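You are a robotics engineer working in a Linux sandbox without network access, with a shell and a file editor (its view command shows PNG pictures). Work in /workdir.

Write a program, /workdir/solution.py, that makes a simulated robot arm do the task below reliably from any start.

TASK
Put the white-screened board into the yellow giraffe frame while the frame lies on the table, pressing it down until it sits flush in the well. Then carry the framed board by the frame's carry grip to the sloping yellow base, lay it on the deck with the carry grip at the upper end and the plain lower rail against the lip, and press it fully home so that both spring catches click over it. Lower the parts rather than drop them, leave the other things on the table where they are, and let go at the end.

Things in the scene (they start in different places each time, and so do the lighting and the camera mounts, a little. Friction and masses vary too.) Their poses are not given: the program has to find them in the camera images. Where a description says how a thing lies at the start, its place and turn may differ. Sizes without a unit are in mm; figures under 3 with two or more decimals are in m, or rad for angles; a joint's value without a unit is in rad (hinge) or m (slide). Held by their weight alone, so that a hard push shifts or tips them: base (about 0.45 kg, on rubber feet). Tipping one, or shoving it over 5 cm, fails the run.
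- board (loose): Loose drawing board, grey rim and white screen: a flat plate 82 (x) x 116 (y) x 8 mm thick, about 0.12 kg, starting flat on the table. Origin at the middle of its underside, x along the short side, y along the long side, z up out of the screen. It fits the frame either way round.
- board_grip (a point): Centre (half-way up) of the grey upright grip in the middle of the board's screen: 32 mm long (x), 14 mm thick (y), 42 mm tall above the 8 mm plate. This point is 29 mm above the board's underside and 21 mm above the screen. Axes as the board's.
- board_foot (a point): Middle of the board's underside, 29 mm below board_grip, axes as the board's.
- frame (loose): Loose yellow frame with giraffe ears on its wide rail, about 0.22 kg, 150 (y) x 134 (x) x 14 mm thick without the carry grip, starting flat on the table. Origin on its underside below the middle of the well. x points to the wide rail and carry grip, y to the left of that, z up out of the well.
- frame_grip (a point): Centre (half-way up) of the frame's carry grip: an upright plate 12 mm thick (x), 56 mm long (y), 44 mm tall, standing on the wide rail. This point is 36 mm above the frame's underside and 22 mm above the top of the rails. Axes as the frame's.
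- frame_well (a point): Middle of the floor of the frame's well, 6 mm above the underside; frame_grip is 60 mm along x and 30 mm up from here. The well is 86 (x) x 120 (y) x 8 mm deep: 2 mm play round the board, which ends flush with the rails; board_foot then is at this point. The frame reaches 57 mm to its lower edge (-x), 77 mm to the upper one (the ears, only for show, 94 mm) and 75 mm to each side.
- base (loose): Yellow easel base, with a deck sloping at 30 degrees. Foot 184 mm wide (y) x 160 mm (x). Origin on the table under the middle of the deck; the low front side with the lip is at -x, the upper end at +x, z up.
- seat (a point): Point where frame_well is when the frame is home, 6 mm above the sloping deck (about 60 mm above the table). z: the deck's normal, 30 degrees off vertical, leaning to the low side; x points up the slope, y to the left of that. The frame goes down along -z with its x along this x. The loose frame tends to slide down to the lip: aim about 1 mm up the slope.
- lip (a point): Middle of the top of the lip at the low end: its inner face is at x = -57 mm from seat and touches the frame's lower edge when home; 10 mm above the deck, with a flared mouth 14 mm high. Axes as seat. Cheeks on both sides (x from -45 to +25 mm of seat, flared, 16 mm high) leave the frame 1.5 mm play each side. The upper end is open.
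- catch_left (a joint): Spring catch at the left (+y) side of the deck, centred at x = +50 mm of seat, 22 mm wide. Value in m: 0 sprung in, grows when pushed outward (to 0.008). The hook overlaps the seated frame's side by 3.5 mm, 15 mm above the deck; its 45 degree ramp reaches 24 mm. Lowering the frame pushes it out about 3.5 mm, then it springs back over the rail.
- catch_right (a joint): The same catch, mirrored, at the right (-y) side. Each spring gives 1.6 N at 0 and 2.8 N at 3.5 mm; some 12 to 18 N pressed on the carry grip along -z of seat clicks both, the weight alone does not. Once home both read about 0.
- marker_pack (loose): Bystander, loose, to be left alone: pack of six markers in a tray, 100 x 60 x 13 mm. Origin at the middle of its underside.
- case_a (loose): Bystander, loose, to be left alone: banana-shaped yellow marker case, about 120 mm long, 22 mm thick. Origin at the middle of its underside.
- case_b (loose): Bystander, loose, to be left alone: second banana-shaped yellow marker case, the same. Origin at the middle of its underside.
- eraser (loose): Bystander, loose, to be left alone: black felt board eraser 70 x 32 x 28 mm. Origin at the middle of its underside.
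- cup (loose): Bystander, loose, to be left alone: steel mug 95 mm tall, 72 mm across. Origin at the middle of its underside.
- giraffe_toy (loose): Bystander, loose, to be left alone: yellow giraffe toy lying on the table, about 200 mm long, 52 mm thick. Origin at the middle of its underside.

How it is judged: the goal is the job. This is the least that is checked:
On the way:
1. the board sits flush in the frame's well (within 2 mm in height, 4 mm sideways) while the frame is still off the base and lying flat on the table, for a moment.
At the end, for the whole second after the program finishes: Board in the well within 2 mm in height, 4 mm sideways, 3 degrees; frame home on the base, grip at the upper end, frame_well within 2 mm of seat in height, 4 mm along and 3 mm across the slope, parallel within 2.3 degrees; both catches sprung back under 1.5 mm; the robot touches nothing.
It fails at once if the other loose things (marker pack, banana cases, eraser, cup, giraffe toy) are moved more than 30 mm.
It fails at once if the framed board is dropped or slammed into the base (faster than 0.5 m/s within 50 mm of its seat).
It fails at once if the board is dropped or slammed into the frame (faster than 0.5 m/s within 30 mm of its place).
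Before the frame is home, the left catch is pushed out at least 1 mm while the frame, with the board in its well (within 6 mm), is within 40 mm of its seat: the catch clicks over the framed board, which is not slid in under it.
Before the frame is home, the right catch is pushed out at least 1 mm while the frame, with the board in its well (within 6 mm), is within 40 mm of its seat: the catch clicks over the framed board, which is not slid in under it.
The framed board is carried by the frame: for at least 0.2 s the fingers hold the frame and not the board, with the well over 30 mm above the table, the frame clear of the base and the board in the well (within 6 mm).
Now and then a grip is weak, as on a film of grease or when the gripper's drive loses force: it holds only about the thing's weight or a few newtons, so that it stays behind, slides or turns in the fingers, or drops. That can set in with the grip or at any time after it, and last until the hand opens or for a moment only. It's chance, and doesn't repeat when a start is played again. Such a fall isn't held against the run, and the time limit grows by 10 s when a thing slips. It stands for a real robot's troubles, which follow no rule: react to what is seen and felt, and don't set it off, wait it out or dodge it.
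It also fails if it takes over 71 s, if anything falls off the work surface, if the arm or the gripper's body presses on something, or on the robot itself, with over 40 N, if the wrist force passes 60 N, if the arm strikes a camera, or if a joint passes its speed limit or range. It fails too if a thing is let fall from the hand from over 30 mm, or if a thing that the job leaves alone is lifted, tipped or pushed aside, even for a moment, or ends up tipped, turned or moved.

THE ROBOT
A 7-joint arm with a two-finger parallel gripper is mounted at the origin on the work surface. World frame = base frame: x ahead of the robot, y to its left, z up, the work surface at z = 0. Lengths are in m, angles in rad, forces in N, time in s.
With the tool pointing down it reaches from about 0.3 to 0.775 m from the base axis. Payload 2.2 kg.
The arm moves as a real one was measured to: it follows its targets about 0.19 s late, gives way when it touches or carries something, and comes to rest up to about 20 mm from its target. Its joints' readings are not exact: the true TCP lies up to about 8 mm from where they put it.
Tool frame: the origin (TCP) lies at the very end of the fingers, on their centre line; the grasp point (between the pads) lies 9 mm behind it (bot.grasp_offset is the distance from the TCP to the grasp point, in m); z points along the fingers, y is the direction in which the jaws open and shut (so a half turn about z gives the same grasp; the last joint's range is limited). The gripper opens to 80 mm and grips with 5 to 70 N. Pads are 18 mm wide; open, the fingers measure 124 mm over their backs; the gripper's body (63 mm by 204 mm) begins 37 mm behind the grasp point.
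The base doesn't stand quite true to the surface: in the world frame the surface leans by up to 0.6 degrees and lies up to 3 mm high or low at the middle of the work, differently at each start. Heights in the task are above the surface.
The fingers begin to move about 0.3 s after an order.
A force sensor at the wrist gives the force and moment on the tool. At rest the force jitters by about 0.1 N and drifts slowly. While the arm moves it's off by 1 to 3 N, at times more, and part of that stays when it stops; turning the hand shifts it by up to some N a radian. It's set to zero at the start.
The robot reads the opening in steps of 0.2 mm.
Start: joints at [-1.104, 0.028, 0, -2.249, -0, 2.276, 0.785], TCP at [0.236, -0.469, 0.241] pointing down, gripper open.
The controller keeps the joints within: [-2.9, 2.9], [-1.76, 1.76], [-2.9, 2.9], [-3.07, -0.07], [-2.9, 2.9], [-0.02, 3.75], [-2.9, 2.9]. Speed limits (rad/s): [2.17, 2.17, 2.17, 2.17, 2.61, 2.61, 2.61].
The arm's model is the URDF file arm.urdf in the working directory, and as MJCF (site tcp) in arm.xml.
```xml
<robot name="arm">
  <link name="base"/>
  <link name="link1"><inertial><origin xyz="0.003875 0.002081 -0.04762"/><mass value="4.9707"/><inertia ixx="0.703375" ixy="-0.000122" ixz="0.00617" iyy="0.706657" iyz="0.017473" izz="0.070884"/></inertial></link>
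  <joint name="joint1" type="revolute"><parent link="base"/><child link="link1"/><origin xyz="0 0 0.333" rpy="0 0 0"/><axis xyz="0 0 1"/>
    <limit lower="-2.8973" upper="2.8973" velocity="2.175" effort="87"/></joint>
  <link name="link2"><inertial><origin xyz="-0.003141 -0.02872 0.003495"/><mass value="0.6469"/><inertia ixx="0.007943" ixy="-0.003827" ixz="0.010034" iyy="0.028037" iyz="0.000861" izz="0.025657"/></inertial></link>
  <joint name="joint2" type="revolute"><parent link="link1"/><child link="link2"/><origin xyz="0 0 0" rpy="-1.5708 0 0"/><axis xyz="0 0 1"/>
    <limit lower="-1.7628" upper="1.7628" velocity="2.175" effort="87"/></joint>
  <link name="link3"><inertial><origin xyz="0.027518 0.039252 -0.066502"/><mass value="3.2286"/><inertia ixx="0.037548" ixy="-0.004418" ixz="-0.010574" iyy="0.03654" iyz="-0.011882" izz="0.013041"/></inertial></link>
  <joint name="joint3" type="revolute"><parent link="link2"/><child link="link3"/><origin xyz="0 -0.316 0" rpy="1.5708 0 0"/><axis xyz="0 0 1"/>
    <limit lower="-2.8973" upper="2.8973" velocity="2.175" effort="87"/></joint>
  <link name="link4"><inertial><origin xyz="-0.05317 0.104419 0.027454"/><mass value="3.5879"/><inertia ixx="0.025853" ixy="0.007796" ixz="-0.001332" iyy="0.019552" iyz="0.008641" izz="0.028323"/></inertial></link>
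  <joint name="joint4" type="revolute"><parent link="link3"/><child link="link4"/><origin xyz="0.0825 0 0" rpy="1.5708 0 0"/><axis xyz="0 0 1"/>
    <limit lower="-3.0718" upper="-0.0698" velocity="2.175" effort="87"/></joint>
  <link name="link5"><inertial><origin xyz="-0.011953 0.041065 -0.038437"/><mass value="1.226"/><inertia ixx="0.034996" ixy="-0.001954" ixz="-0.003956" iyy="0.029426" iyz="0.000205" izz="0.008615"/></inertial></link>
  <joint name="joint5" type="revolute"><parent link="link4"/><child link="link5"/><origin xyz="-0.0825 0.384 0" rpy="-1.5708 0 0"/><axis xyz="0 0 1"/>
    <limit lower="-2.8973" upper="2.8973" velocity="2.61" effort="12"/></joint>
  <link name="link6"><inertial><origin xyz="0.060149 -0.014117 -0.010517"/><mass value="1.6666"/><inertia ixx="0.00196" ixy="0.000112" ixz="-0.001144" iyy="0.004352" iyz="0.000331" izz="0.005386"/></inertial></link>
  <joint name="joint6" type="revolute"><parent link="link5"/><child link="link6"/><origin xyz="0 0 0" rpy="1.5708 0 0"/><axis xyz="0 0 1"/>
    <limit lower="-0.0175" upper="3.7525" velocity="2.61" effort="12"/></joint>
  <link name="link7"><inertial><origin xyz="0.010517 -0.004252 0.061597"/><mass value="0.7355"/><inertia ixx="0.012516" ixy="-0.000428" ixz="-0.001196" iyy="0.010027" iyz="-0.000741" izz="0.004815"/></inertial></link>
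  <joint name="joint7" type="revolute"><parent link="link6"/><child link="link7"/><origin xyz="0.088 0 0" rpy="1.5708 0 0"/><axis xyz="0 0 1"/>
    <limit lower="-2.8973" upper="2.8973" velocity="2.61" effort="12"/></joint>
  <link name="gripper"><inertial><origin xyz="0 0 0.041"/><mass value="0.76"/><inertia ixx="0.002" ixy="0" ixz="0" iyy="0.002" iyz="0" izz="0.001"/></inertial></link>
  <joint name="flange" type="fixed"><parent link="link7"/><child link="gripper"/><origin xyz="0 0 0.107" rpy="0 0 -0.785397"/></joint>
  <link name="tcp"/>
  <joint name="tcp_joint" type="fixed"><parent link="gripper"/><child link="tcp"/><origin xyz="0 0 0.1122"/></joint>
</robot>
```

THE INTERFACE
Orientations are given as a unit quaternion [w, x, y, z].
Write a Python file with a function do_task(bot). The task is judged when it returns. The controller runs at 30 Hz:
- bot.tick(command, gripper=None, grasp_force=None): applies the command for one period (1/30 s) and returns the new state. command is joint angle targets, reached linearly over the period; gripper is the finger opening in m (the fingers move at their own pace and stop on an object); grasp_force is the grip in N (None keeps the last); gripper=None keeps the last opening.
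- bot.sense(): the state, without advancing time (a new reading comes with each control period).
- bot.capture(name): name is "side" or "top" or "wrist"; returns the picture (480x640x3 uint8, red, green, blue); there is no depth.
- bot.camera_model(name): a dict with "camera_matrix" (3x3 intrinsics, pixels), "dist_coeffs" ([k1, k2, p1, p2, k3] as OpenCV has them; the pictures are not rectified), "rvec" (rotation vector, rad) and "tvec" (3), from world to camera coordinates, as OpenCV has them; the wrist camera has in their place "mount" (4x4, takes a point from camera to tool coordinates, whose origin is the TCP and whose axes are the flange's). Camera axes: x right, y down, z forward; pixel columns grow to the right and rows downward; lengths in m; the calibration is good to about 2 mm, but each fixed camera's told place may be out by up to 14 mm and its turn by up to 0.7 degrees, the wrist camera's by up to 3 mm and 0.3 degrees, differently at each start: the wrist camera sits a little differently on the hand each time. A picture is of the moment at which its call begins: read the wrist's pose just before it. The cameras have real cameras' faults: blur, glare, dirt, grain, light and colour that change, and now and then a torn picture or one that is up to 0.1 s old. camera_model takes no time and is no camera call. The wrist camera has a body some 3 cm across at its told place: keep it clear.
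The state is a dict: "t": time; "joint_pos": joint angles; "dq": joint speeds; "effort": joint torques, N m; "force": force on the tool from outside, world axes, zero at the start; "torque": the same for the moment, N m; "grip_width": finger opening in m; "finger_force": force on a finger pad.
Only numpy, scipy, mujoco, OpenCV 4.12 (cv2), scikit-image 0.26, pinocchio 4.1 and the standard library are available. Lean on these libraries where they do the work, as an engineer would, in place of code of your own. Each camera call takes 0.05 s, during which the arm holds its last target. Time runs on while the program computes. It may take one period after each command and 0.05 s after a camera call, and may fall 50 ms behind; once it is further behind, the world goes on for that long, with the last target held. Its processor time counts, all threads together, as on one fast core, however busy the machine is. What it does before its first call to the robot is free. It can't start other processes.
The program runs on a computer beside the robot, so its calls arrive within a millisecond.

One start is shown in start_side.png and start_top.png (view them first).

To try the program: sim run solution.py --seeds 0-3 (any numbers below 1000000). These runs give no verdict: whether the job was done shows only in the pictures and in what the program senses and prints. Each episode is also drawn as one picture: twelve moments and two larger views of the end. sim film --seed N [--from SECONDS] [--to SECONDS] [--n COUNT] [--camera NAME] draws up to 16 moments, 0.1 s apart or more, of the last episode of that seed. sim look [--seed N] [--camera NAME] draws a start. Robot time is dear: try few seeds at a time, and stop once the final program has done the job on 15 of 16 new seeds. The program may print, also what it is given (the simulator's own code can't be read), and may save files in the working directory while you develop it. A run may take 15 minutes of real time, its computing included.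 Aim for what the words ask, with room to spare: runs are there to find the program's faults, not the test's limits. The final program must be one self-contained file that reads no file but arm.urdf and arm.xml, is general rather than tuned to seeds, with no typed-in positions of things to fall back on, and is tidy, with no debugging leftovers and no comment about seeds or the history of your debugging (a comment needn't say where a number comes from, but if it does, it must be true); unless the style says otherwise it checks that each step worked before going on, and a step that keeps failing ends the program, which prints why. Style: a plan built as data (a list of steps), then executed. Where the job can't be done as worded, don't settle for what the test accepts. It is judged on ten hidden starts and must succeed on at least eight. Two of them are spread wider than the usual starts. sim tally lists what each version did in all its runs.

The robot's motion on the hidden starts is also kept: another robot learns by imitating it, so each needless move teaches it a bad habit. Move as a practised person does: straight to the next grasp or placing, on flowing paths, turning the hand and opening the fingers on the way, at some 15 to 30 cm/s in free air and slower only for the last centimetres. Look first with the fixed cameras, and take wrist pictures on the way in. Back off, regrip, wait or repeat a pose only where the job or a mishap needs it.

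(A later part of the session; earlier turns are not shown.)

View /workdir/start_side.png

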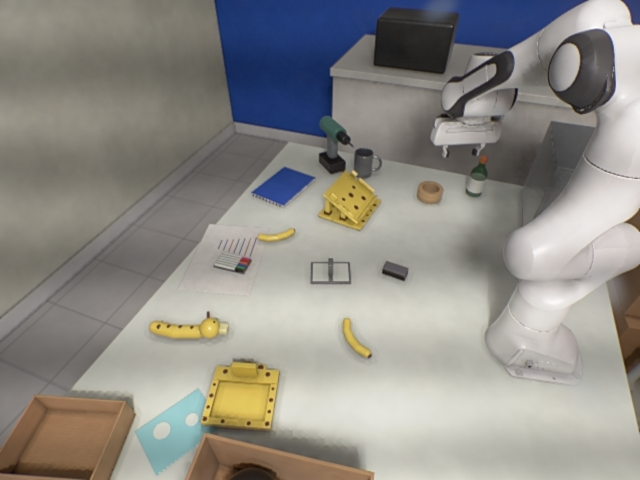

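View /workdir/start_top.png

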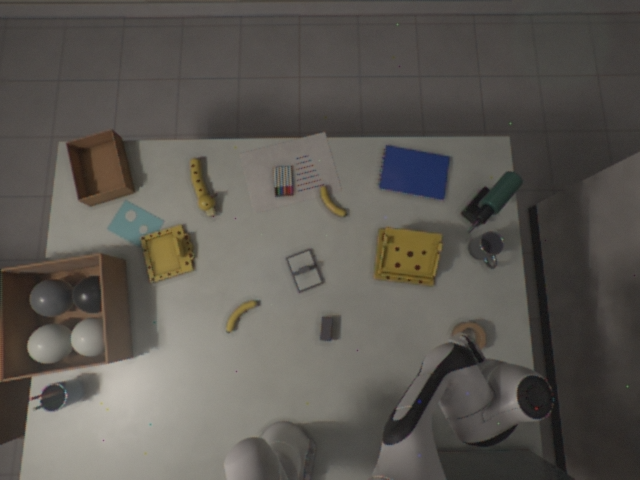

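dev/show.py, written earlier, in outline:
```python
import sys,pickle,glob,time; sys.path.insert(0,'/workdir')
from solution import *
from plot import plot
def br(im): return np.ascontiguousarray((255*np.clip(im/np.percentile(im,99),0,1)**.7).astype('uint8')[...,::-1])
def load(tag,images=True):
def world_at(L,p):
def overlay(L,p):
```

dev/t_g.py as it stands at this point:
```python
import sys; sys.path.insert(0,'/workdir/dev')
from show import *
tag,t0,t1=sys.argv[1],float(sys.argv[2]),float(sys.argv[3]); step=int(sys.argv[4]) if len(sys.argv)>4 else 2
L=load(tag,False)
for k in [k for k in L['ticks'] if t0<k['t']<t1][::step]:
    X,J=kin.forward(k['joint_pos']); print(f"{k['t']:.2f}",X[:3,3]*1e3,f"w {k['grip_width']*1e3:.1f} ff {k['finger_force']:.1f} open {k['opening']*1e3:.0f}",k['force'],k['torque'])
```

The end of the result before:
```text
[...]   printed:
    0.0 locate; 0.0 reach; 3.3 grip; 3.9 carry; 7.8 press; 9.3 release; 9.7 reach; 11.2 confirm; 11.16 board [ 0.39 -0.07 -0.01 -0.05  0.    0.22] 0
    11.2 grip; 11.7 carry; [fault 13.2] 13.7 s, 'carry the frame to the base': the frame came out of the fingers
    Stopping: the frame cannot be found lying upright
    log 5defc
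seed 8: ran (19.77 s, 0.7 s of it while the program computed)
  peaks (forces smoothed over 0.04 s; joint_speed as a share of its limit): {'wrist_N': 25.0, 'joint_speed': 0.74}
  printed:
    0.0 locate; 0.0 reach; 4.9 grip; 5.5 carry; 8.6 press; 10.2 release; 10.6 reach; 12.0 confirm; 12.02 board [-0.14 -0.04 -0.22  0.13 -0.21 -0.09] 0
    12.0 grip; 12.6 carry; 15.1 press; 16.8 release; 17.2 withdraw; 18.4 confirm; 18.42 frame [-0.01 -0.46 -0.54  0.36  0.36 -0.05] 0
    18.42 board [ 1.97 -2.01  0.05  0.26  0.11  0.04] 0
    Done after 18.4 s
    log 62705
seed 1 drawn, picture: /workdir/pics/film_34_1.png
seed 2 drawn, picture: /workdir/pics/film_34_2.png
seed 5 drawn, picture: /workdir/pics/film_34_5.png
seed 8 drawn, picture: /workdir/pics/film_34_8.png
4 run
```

```bash
cd /workdir && cat dev/dbg2.py; cat > dev/dbg4.py <<'E'
import sys; sys.path.insert(0,'/workdir/dev')
from show import *
L=load(sys.argv[1],False); t0,t1=map(float,sys.argv[2:4])
tt=np.array([k['t'] for k in L['ticks']])
for p in L['pics']:
    if 'poses' in p and t0<p['t']<t1:
        w=world_at(L,p); q=p['state']['joint_pos']; T=inv(w.where(FRAME,q))@w.where(BOARD,q)
        off=min((difference(inv(f)@T,np.eye(4)) for f in FITS[BOARD]),key=lambda d:abs(d[5]))/spread(1,1)
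        k=L['ticks'][np.abs(tt-p['t']).argmin()]; F=w.poses[FRAME]; B=w.poses[BOARD]
        print(f"{p['t']:.2f}",off,'fr',F[:3,3]*1e3,rotvec(F)/DEG,'bd',B[:3,3]*1e3,list(p['missed'].values()),k['force'].round(1),f"{p['age']:.3f}")
E
python dev/dbg4.py 08a7a 4.5 11; python dev/show.py 08a7a 5.6 9.5 9 z
```

View /workdir/m.png

```text
from show import *
L=load(sys.argv[1])
for p in L['pics']:
  if 'poses' in p and float(sys.argv[2])<=p['t']<=float(sys.argv[3]):
    w=world_at(L,p);st=p['state'];o={}
    for part in (FRAME,BASE):
        tool,cam,T,H=w._predict(part,st);v=View(np.array(p['im']),w.model,cam);obs=w.obstacles(part,tool,st)
        f=v.fit(part,T,spread(8,3),obs);o[part]=(T,f)
    B,f=o[BASE];F,g=o[FRAME];d=lambda A,B:difference(inv(B)@A,np.eye(4))/spread(1,1)
    print(f"{p['t']:.2f}",'base',difference(B,np.eye(4))/spread(1,1),'fit-est',d(f.pose@HOME,B@HOME) if f else None,'mis',d(F,B@HOME),'hand',d(F,tool@inv(grasp(60,0,40,90 if (inv(F)@tool)[1,0]>0 else 270,0,12,0).tool)),st['force'])
4.83 [ 158.65 -202.83   -4.94   -0.64    0.2   -47.48] fr [ 454.84 -193.64   -0.56] [  0.16   0.36 130.77] bd [ 0.22 -0.59 22.87] [0, 3, 0] [-0.2  0.3  0.1] 0.018
5.08 [ 158.42 -203.09   -1.58   -0.73    0.23  -47.48] fr [ 454.84 -193.64   -0.56] [  0.16   0.36 130.77] bd [ 0.22 -0.61 22.87] [0, 3, 0] [-0.9  0.3 -2.8] 0.018
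5.33 [ 156.49 -201.61   33.99   -0.74    0.28  -47.05] fr [ 454.84 -193.64   -0.57] [  0.16   0.36 130.77] bd [ 0.23 -0.62 22.84] [0, 3, 0] [-1.5  0.5 -1. ] 0.018
5.58 [ 137.88 -177.35   75.85   -0.53    0.27  -41.67] fr [ 454.84 -193.65   -0.56] [  0.16   0.36 130.77] bd [ 0.17 -0.68 22.89] [0, 3, 0] [ 2.2  1.8 -0.3] 0.018
5.83 [  98.68 -125.78   85.22   -0.23    0.12  -29.6 ] fr [ 454.84 -193.65   -0.56] [  0.16   0.36 130.77] bd [ 0.13 -0.73 22.89] [0, 4, 0] [-1.1  1.1 -1.7] 0.018
6.08 [ 55.22 -70.86  84.57  -0.1   -0.07 -16.41] fr [ 454.84 -193.66   -0.55] [  0.16   0.36 130.77] bd [ 0.1  -0.77 22.86] [0, 5, 0] [ 1.  -1.6  1.1] 0.018
6.33 [ 16.7  -23.66  73.44   0.02  -0.11  -4.65] fr [ 454.78 -194.82   -0.12] [  0.19   0.39 130.87] bd [ 0.39 -0.59 22.9 ] [0, 0, 0] [-1.2 -1.1 -2.2] 0.009
6.58 [ 0.39 -2.51 46.75  0.05 -0.06 -0.07] fr [ 455.07 -195.38    0.05] [  0.23   0.44 130.9 ] bd [ 0.53 -0.67 22.93] [0, 0, 0] [-1.   0.  -0.3] 0.044
6.83 [ 0.02 -0.86 21.11  0.03  0.26 -0.02] fr [ 455.4  -196.35    0.17] [  0.45   0.33 130.75] bd [ 0.43 -0.75 22.97] [0, 0, 0] [-0.2  0.7 -2.8] -0.009
7.08 [-0.27 -0.62 11.81  0.03  0.28  0.05] fr [ 455.34 -196.57    0.34] [  0.51   0.31 130.7 ] bd [ 0.4  -0.73 22.99] [0, 0, 0] [ 0.2  0.3 -0.5] 0.019
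7.33 [-0.42  0.3   5.34  0.11  0.01  0.04] fr [ 455.32 -196.83    0.5 ] [  0.53   0.3  130.67] bd [ 0.4  -0.68 23.  ] [0, 0, 0] [-0.3 -0.3 -0.8] -0.001
7.58 [-0.14 -0.07  0.39  0.06 -0.    0.04] fr [ 455.23 -196.74    0.45] [  0.52   0.3  130.63] bd [ 0.4  -0.67 22.99] [0, 0, 0] [-0.1  0.2 -1.2] 0.022
7.83 [-0.16 -0.13 -0.11  0.06 -0.12  0.05] fr [ 455.07 -196.69    0.5 ] [  0.5    0.31 130.65] bd [ 0.36 -0.64 22.98] [0, 0, 0] [ 0.9 -0.2  3.5] 0.018
8.07 [-0.12 -0.14 -0.18  0.04 -0.19  0.05] fr [ 454.97 -196.58    0.49] [  0.49   0.31 130.66] bd [ 0.33 -0.63 22.98] [0, 0, 0] [-0.1  0.1  8.3] 0.018
8.46 [-0.23 -0.09 -0.2  -0.29  0.11 -0.09] fr [ 454.93 -196.48    0.49] [  0.52   0.33 130.68] bd [ 455.2  -196.59    6.28] [0, 0, 0] [ 0.3 -0.2  4.1] 0.018
8.71 [-0.19 -0.12 -0.21 -0.17  0.04 -0.08] fr [ 454.95 -196.52    0.5 ] [  0.49   0.33 130.68] bd [ 455.21 -196.58    6.29] [0, 0, 0] [ 0.1  0.1 -1. ] 0.008
8.96 [-0.24 -0.16 -0.21 -0.03  0.18 -0.04] fr [ 454.83 -196.48    0.52] [  0.4    0.37 130.69] bd [ 455.14 -196.55    6.31] [0, 0, 0] [-0.5  0.3 -0.4] 0.037
9.21 [-0.3  -0.14 -0.24 -0.16  0.33 -0.07] fr [ 454.93 -196.44    0.38] [  0.39   0.4  130.68] bd [ 455.28 -196.55    6.14] [0, 0, 0] [0.9 0.  2.2] 0.002
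9.46 [-0.33 -0.12 -0.21 -0.39  0.39 -0.15] fr [ 455.08 -196.47    0.02] [  0.28   0.46 130.76] bd [ 455.42 -196.61    5.81] [0, 0, 0] [-0.8  1.4 -1. ] 0.004
9.71 [-0.36 -0.13 -0.2  -0.49  0.35 -0.17] fr [ 455.25 -196.57   -0.29] [  0.05   0.55 130.83] bd [ 455.61 -196.72    5.5 ] [0, 0, 0] [0.2 0.4 1.4] 0.045
9.96 [-0.41 -0.13 -0.23 -0.62  0.28 -0.2 ] fr [ 455.21 -196.57   -0.44] [ -0.09   0.5  130.89] bd [ 455.59 -196.75    5.32] [0, 0, 0] [-1.3  0.4 -0.6] 0.002
10.21 [-0.35 -0.13 -0.22 -0.66  0.3  -0.22] fr [ 455.2  -196.66   -0.34] [ -0.03   0.47 130.91] bd [ 455.54 -196.8     5.44] [1, 0, 0] [-0.3 -0.2  0.8] 0.007
10.46 [ 0.23 -0.59  3.5  -3.12 -1.68  0.34] fr [ 455.22 -196.65   -0.34] [  0.     0.43 130.9 ] bd [ 455.54 -196.03    9.15] [0, 0, 0] [-0.2  0.1  1. ] 0.007
10.71 [ 1.02 -0.24  4.55 -2.42 -3.26  0.51] fr [ 455.22 -196.65   -0.4 ] [  0.01   0.4  130.9 ] bd [ 454.76 -195.67   10.15] [0, 0, 0] [-0.6 -0.4  1. ] 0.046
10.96 [ 1.64  0.03  4.92 -2.02 -3.98  0.71] fr [ 455.17 -196.64   -0.51] [  0.03   0.36 130.92] bd [ 454.1  -195.37   10.41] [0, 0, 0] [-0.5  0.4  0.3] 0.027
cpu [11.91 19.66 24.  ] off [  2.33   4.67   0.21  -2.04   6.91 -17.68 -12.  ] [ 0.75  0.81 -0.8  -1.97  4.41 -1.84]
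```

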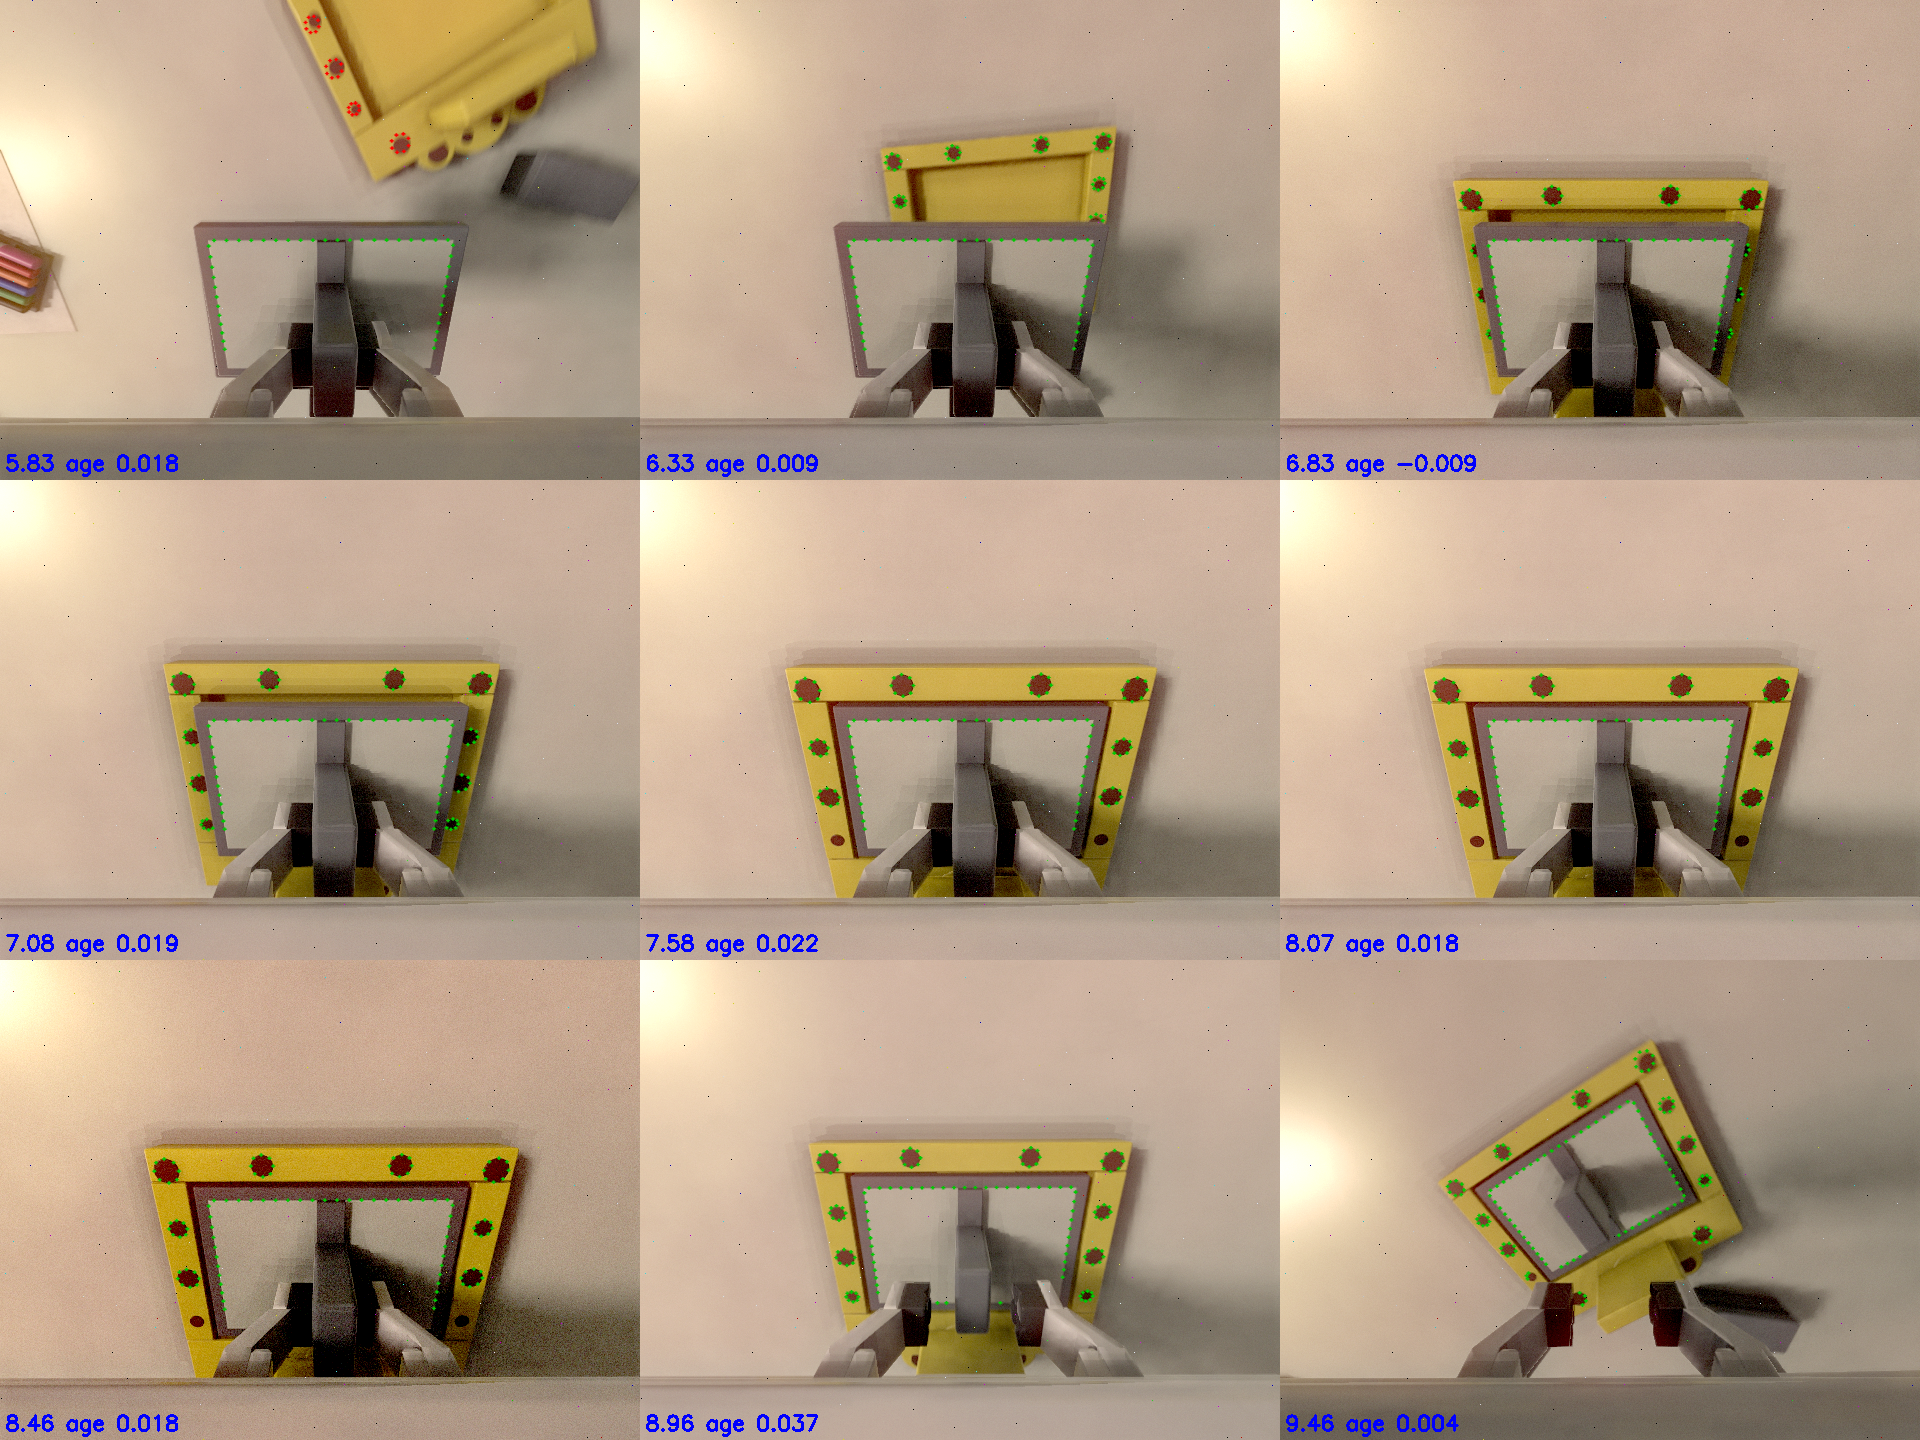

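```bash
cd /workdir && python dev/show.py 08a7a 9.9 11.3 6 z
```

View /workdir/m.png

```text
cpu [11.91 19.66 24.  ] off [  2.33   4.67   0.21  -2.04   6.91 -17.68 -12.  ] [ 0.75  0.81 -0.8  -1.97  4.41 -1.84]
```

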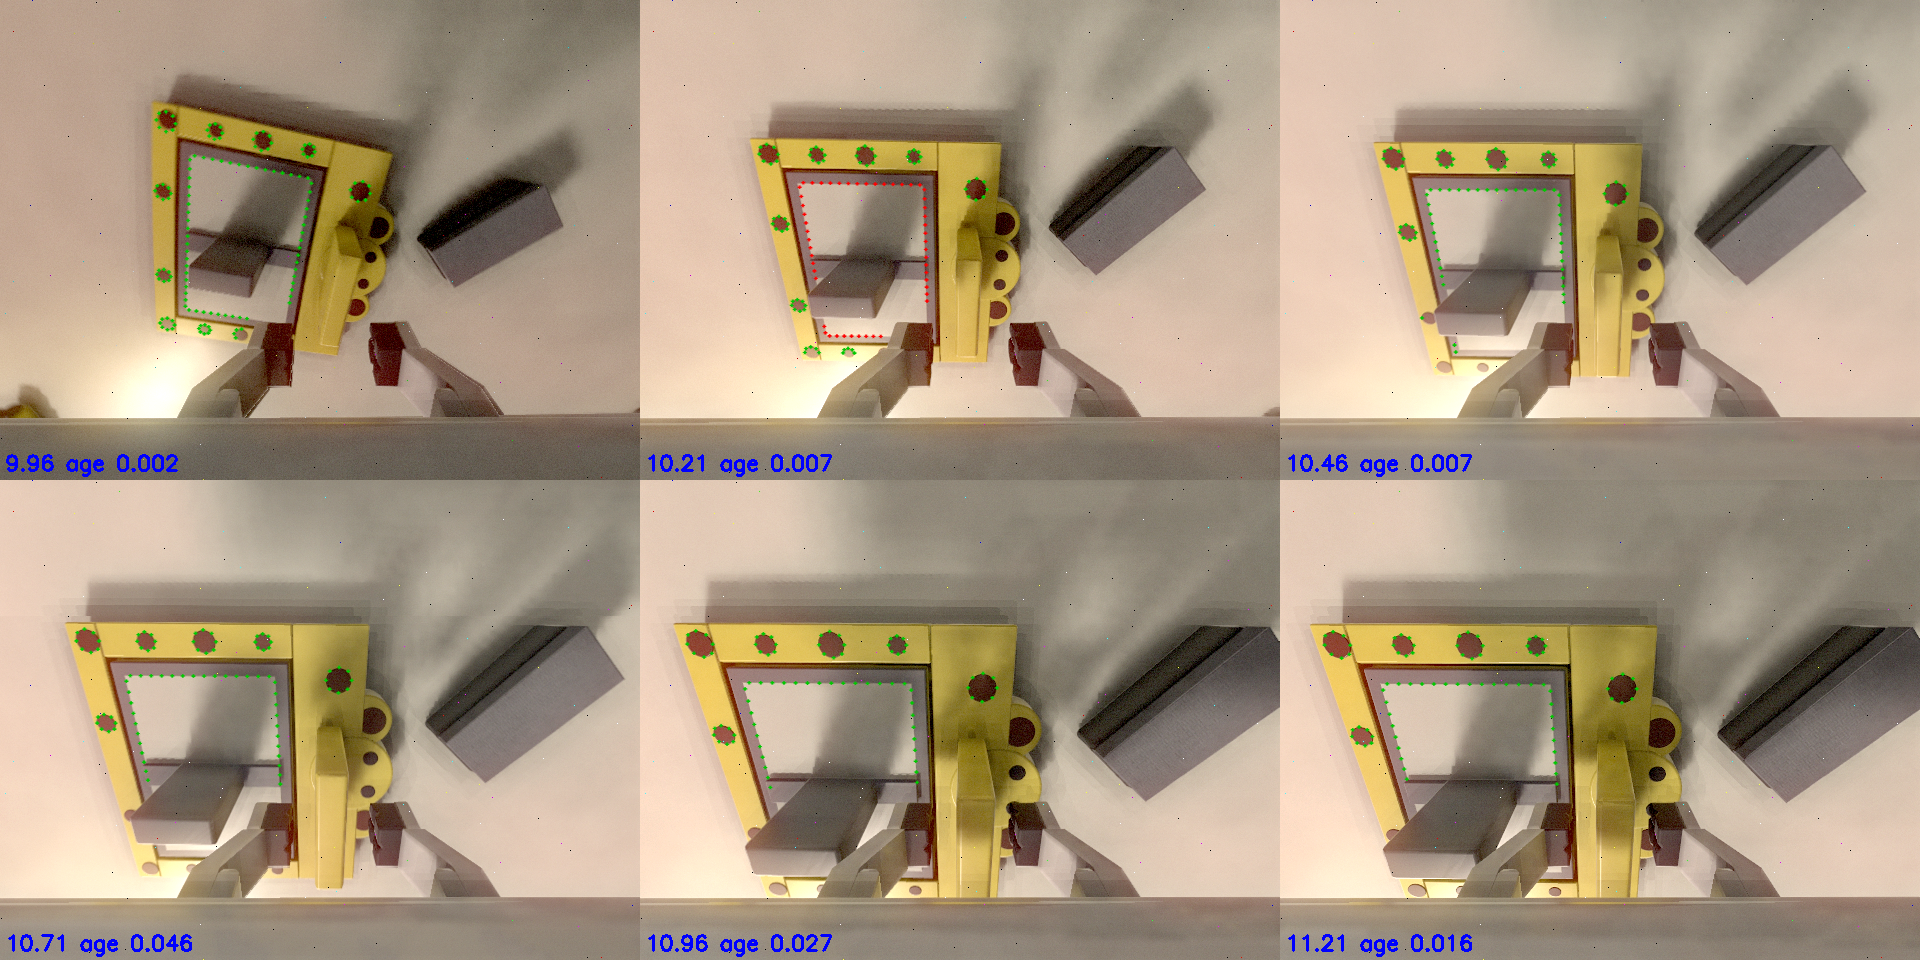

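```bash
cd /workdir && python dev/show.py 5defc 13.1 22 12 z; python dev/dbg4.py f0751 15 22.5; python dev/t_g.py f0751 16 20 3
```

View /workdir/m.png

View /workdir/pics/film_34_5.png

```text
15.21 [ 0.14 -0.31 -0.24 -0.26 -0.14 -0.1 ] fr [600.79 -10.77  -6.59] [   0.57    0.64 -126.96] bd [601.1  -10.91  -0.83] [0, 0, 0] [ 0.1  0.8 -0.8] 0.018
15.59 [ 0.29 -0.34 -0.29 -0.08 -0.07 -0.17] fr [14.12 59.74 31.26] [-127.16  127.34    0.78] bd [13.75 60.07 25.55] [0, 0, 0] [ 0.7 -0.1  0.2] 0.018
15.84 [ 0.27 -0.31 -0.23 -0.01 -0.01 -0.15] fr [14.08 59.72 31.31] [ 127.22 -127.32   -0.77] bd [13.74 60.02 25.54] [0, 0, 0] [-0.6  0.3 -4.4] 0.018
16.09 [ 0.31 -0.29 -0.23  0.    0.   -0.11] fr [14.05 59.72 31.33] [ 127.21 -127.28   -0.72] bd [13.72 60.06 25.57] [0, 0, 0] [-0.8  1.9 -4.7] 0.018
16.34 [ 0.34 -0.29 -0.27  0.03 -0.01 -0.09] fr [14.04 59.71 31.29] [ 127.23 -127.27   -0.72] bd [13.71 60.08 25.57] [0, 0, 0] [ 1.3 -0.7 -2. ] 0.018
16.59 [-0.95  0.31  6.13 -0.01 -1.37  0.07] fr [12.69 59.73 34.23] [-126.31  126.42   -1.72] bd [13.36 58.81 22.11] [0, 0, 0] [ 0.8 -1.4 -3.2] 0.004
16.84 [-0.86  0.31  5.94  0.07 -1.41  0.12] fr [12.7  59.77 34.14] [-126.3   126.41   -1.9 ] bd [13.38 58.92 22.22] [0, 0, 0] [-0.7 -0.3 -3.9] 0.017
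17.09 [-0.99  0.32  6.11  0.08 -1.21  0.1 ] fr [12.72 59.79 34.11] [-126.28  126.41   -1.94] bd [13.42 58.81 22.02] [0, 0, 0] [-0.3  0.7 -3.5] 0.033
17.34 [-0.91  0.31  6.    0.08 -1.29  0.12] fr [12.72 59.79 34.11] [-126.29  126.41   -1.94] bd [13.41 58.89 22.13] [0, 0, 1] [-0.3  1.4 -3.5] 0.018
17.59 [-1.01  0.31  6.16  0.07 -1.18  0.1 ] fr [12.72 59.79 34.14] [-126.28  126.42   -1.92] bd [13.41 58.79 21.99] [0, 0, 0] [ 1.2  0.1 -3.2] 0.023
17.84 [-1.07  0.32  6.27  0.07 -1.07  0.1 ] fr [12.72 59.79 34.14] [-126.28  126.42   -1.94] bd [13.42 58.73 21.88] [0, 0, 0] [-0.1  0.5 -2.9] 0.018
18.09 [-1.15  0.31  6.41  0.06 -0.98  0.08] fr [12.73 59.79 34.15] [-126.28  126.42   -1.93] bd [13.43 58.65 21.75] [0, 0, 0] [ 0.2  0.1 -3.9] 0.018
18.34 [-1.19  0.3   6.49  0.03 -0.91  0.08] fr [12.76 59.77 34.14] [-126.29  126.43   -1.89] bd [13.44 58.59 21.67] [0, 0, 0] [ 1.2 -0.8 -4.1] 0.018
18.59 [-1.24  0.3   6.6   0.02 -0.81  0.08] fr [12.76 59.77 34.16] [-126.31  126.42   -1.9 ] bd [13.44 58.54 21.58] [0, 0, 0] [-0.5  0.1 -4.9] 0.018
18.84 [-1.3   0.3   6.69  0.01 -0.73  0.07] fr [12.77 59.78 34.18] [-126.31  126.43   -1.89] bd [13.45 58.49 21.5 ] [0, 0, 0] [ 0.8 -0.1 -3.1] 0.018
19.09 [-1.53  0.32  6.94 -0.11 -0.48 -0.06] fr [13.13 59.76 34.02] [-126.47  126.63   -1.47] bd [13.76 58.24 21.09] [0, 0, 0] [-1.3 -0.2  1.1] 0.018
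19.61 [-1.54  0.36  6.82  0.   -0.51  0.02] fr [602.31 -11.64  -5.21] [   1.15   -0.29 -126.93] bd [600.89 -12.7    7.58] [0, 0, 0] [ 1.  -1.   7.2] 0.017
19.86 [-1.44  0.47  6.42  0.06 -0.62  0.05] fr [602.14 -11.72  -5.13] [   0.82   -0.28 -127.02] bd [600.75 -12.61   7.28] [0, 0, 0] [-1.  -0.3 -1.6] 0.097
20.10 [-1.54  0.54  6.54  0.07 -0.53  0.04] fr [602.25 -11.71  -5.19] [   0.65   -0.   -127.04] bd [600.79 -12.66   7.33] [0, 0, 0] [-0.6  0.  -1. ] 0.046
20.35 [-2.04  0.62  7.77 -0.37  0.19 -0.08] fr [602.36 -11.51  -5.72] [   0.59    0.59 -127.02] bd [600.58 -12.91   8.04] [0, 0, 0] [ 0.1 -1.2 -0.6] 0.012
20.60 [-2.08  0.68  8.01 -0.64  0.19 -0.1 ] fr [602.42 -11.48  -5.87] [   0.43    0.91 -126.99] bd [600.64 -12.93   8.12] [1, 0, 0] [0.3 1.1 0.4] 0.007
20.85 [-0.07 -0.34  1.55  1.15  0.72 -0.1 ] fr [602.41 -11.51  -5.79] [   0.27    1.   -126.98] bd [602.66 -11.88   1.76] [0, 0, 0] [-0.5 -0.6 -0.1] 0.038
21.10 [ 0.05 -0.31  1.23  1.07  0.71 -0.23] fr [602.36 -11.54  -5.66] [   0.11    1.03 -126.97] bd [602.67 -11.78   1.57] [0, 0, 0] [-0.5  0.9  0.5] 0.006
21.35 [ 0.14 -0.33  0.99  0.95  0.61 -0.29] fr [602.36 -11.55  -5.57] [  -0.02    1.05 -126.98] bd [602.75 -11.73   1.42] [0, 0, 0] [-0.6  0.7  0.5] 0.072
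21.60 [ 0.12 -0.28  0.55  0.81  0.42 -0.28] fr [602.33 -11.57  -5.5 ] [  -0.01    0.95 -126.97] bd [602.67 -11.72   1.05] [0, 0, 0] [-1.  -0.1  0.1] 0.008
21.85 [ 0.1  -0.26  0.29  0.82  0.35 -0.29] fr [602.3  -11.56  -5.44] [   0.02    0.83 -126.99] bd [602.6  -11.7    0.85] [0, 0, 0] [ 0.2 -1.  -0. ] 0.016
22.10 [ 0.09 -0.26  0.21  0.79  0.35 -0.28] fr [602.31 -11.55  -5.4 ] [   0.01    0.75 -126.99] bd [602.6  -11.7    0.81] [0, 0, 0] [-0.1 -0.5  1.2] 0.004
22.35 [ 0.08 -0.26  0.16  0.74  0.33 -0.29] fr [602.28 -11.55  -5.35] [  -0.02    0.7  -126.99] bd [602.57 -11.69   0.81] [0, 0, 0] [ 0.2  0.3 -0.3] 0.002
16.02 [582.95 -67.98  51.33] w 11.6 ff 68.0 open 0 [ 0.65 -0.29 -4.98] [-0.23  0.11 -0.  ]
16.18 [582.24 -68.4   79.18] w 11.6 ff 68.0 open 0 [-1.81 -0.23 -5.9 ] [-0.21  0.16  0.  ]
16.27 [581.54 -69.21 102.34] w 11.6 ff 68.0 open 0 [-0.35 -0.39 -3.96] [-0.22  0.13  0.01]
16.43 [579.62 -70.49 137.55] w 11.6 ff 68.0 open 0 [-0.31  0.   -4.77] [-0.21  0.18  0.01]
16.52 [578.33 -71.19 161.16] w 11.9 ff 28.4 open 0 [-0.17 -1.8  -3.47] [-0.11  0.22  0.04]
16.68 [576.24 -72.13 191.09] w 11.6 ff 68.0 open 0 [-1.41 -0.35 -0.97] [-0.26  0.13 -0.04]
16.77 [575.64 -71.89 195.45] w 11.6 ff 68.0 open 0 [-0.35 -0.52 -3.13] [-0.27  0.12  0.01]
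16.93 [575.47 -71.68 193.3 ] w 11.6 ff 68.0 open 0 [-0.47 -0.43 -2.66] [-0.26  0.15 -0.  ]
17.02 [575.08 -71.56 190.18] w 11.6 ff 68.0 open 0 [ 0.45  0.01 -3.83] [-0.27  0.2   0.01]
17.18 [575.23 -71.21 183.59] w 11.6 ff 68.0 open 0 [-1.4  -0.77 -3.53] [-0.26  0.18 -0.  ]
17.27 [575.76 -71.01 177.75] w 11.6 ff 68.0 open 0 [ 0.13  0.39 -3.09] [-0.26  0.18  0.01]
17.43 [576.72 -70.97 166.37] w 11.6 ff 68.0 open 0 [-0.1   0.64 -3.87] [-0.25  0.15  0.  ]
17.52 [577.13 -70.84 157.12] w 11.6 ff 68.0 open 0 [-0.85  0.62 -3.42] [-0.26  0.17  0.01]
17.68 [577.98 -70.57 142.22] w 11.6 ff 68.0 open 0 [-0.84 -0.34 -3.78] [-0.26  0.14  0.01]
17.77 [578.24 -70.22 132.01] w 11.6 ff 68.0 open 0 [-0.86 -0.63 -4.97] [-0.24  0.15  0.01]
17.93 [578.74 -69.81 117.02] w 11.6 ff 68.0 open 0 [-1.18 -0.37 -3.67] [-0.24  0.16  0.01]
18.02 [579.22 -69.55 107.12] w 11.6 ff 68.0 open 0 [-1.05 -1.41 -2.88] [-0.24  0.16  0.01]
18.18 [580.13 -69.25  92.31] w 11.6 ff 68.0 open 0 [ 1.23 -0.92 -3.49] [-0.25  0.13  0.01]
18.27 [580.58 -68.97  82.2 ] w 11.6 ff 68.0 open 0 [ 0.59  0.42 -3.42] [-0.23  0.15  0.  ]
18.43 [581.27 -68.56  67.7 ] w 11.6 ff 68.0 open 0 [-0.12  0.27 -2.67] [-0.23  0.13  0.01]
18.52 [581.63 -68.3   58.92] w 11.6 ff 68.0 open 0 [ 0.32  1.29 -5.96] [-0.24  0.14  0.  ]
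18.68 [582.12 -68.11  48.12] w 11.6 ff 68.0 open 0 [-0.06 -0.52 -3.63] [-0.24  0.12 -0.02]
18.77 [582.37 -68.    42.65] w 11.6 ff 68.0 open 0 [ 0.42  1.33 -4.12] [-0.24  0.13  0.01]
18.93 [583.09 -67.97  38.74] w 11.6 ff 68.0 open 0 [-1.79  0.54  0.91] [0.14 0.93 0.06]
19.02 [583.5  -67.77  38.99] w 11.6 ff 68.0 open 0 [-1.44  0.01  0.88] [-0.02  0.72  0.07]
19.18 [583.42 -67.83  38.85] w 11.6 ff 68.0 open 0 [-0.75  0.07  1.76] [-0.01  0.57  0.03]
19.27 [583.39 -67.83  38.76] w 11.6 ff 68.0 open 0 [-0.36 -0.47  2.24] [-0.01  0.53  0.02]
19.38 [583.47 -67.9   38.55] w 11.6 ff 68.0 open 32 [-0.11 -0.23  3.22] [0.02 0.6  0.02]
19.48 [583.47 -67.96  38.34] w 11.6 ff 68.0 open 32 [ 0.51 -0.55  4.74] [0.01 0.54 0.02]
19.57 [583.49 -68.07  38.01] w 11.6 ff 68.0 open 32 [ 0.97 -0.69  6.41] [ 0.08  0.53 -0.01]
19.73 [582.33 -67.91  33.38] w 19.4 ff 0.0 open 32 [-0.41 -1.01  0.84] [-0.04  0.05 -0.  ]
19.82 [580.09 -67.63  27.48] w 28.7 ff 0.0 open 32 [-0.46  0.02 -1.11] [-0.04  0.1  -0.01]
Traceback (most recent call last):
  File "/workdir/dev/show.py", line 35, in <module>
    print('cpu',np.percentile([p['cpu'] for p in L['pics'] if 'cpu' in p],(50,90,100))*1e3,'off',L['pics'][-1]['off']*1e3, difference(L['pics'][-1]['mount'],L['models']['wrist']['mount'])*1e3)
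                                                                                                 ~~~~~~~~~~~~~^^^^^^^
KeyError: 'off'
```

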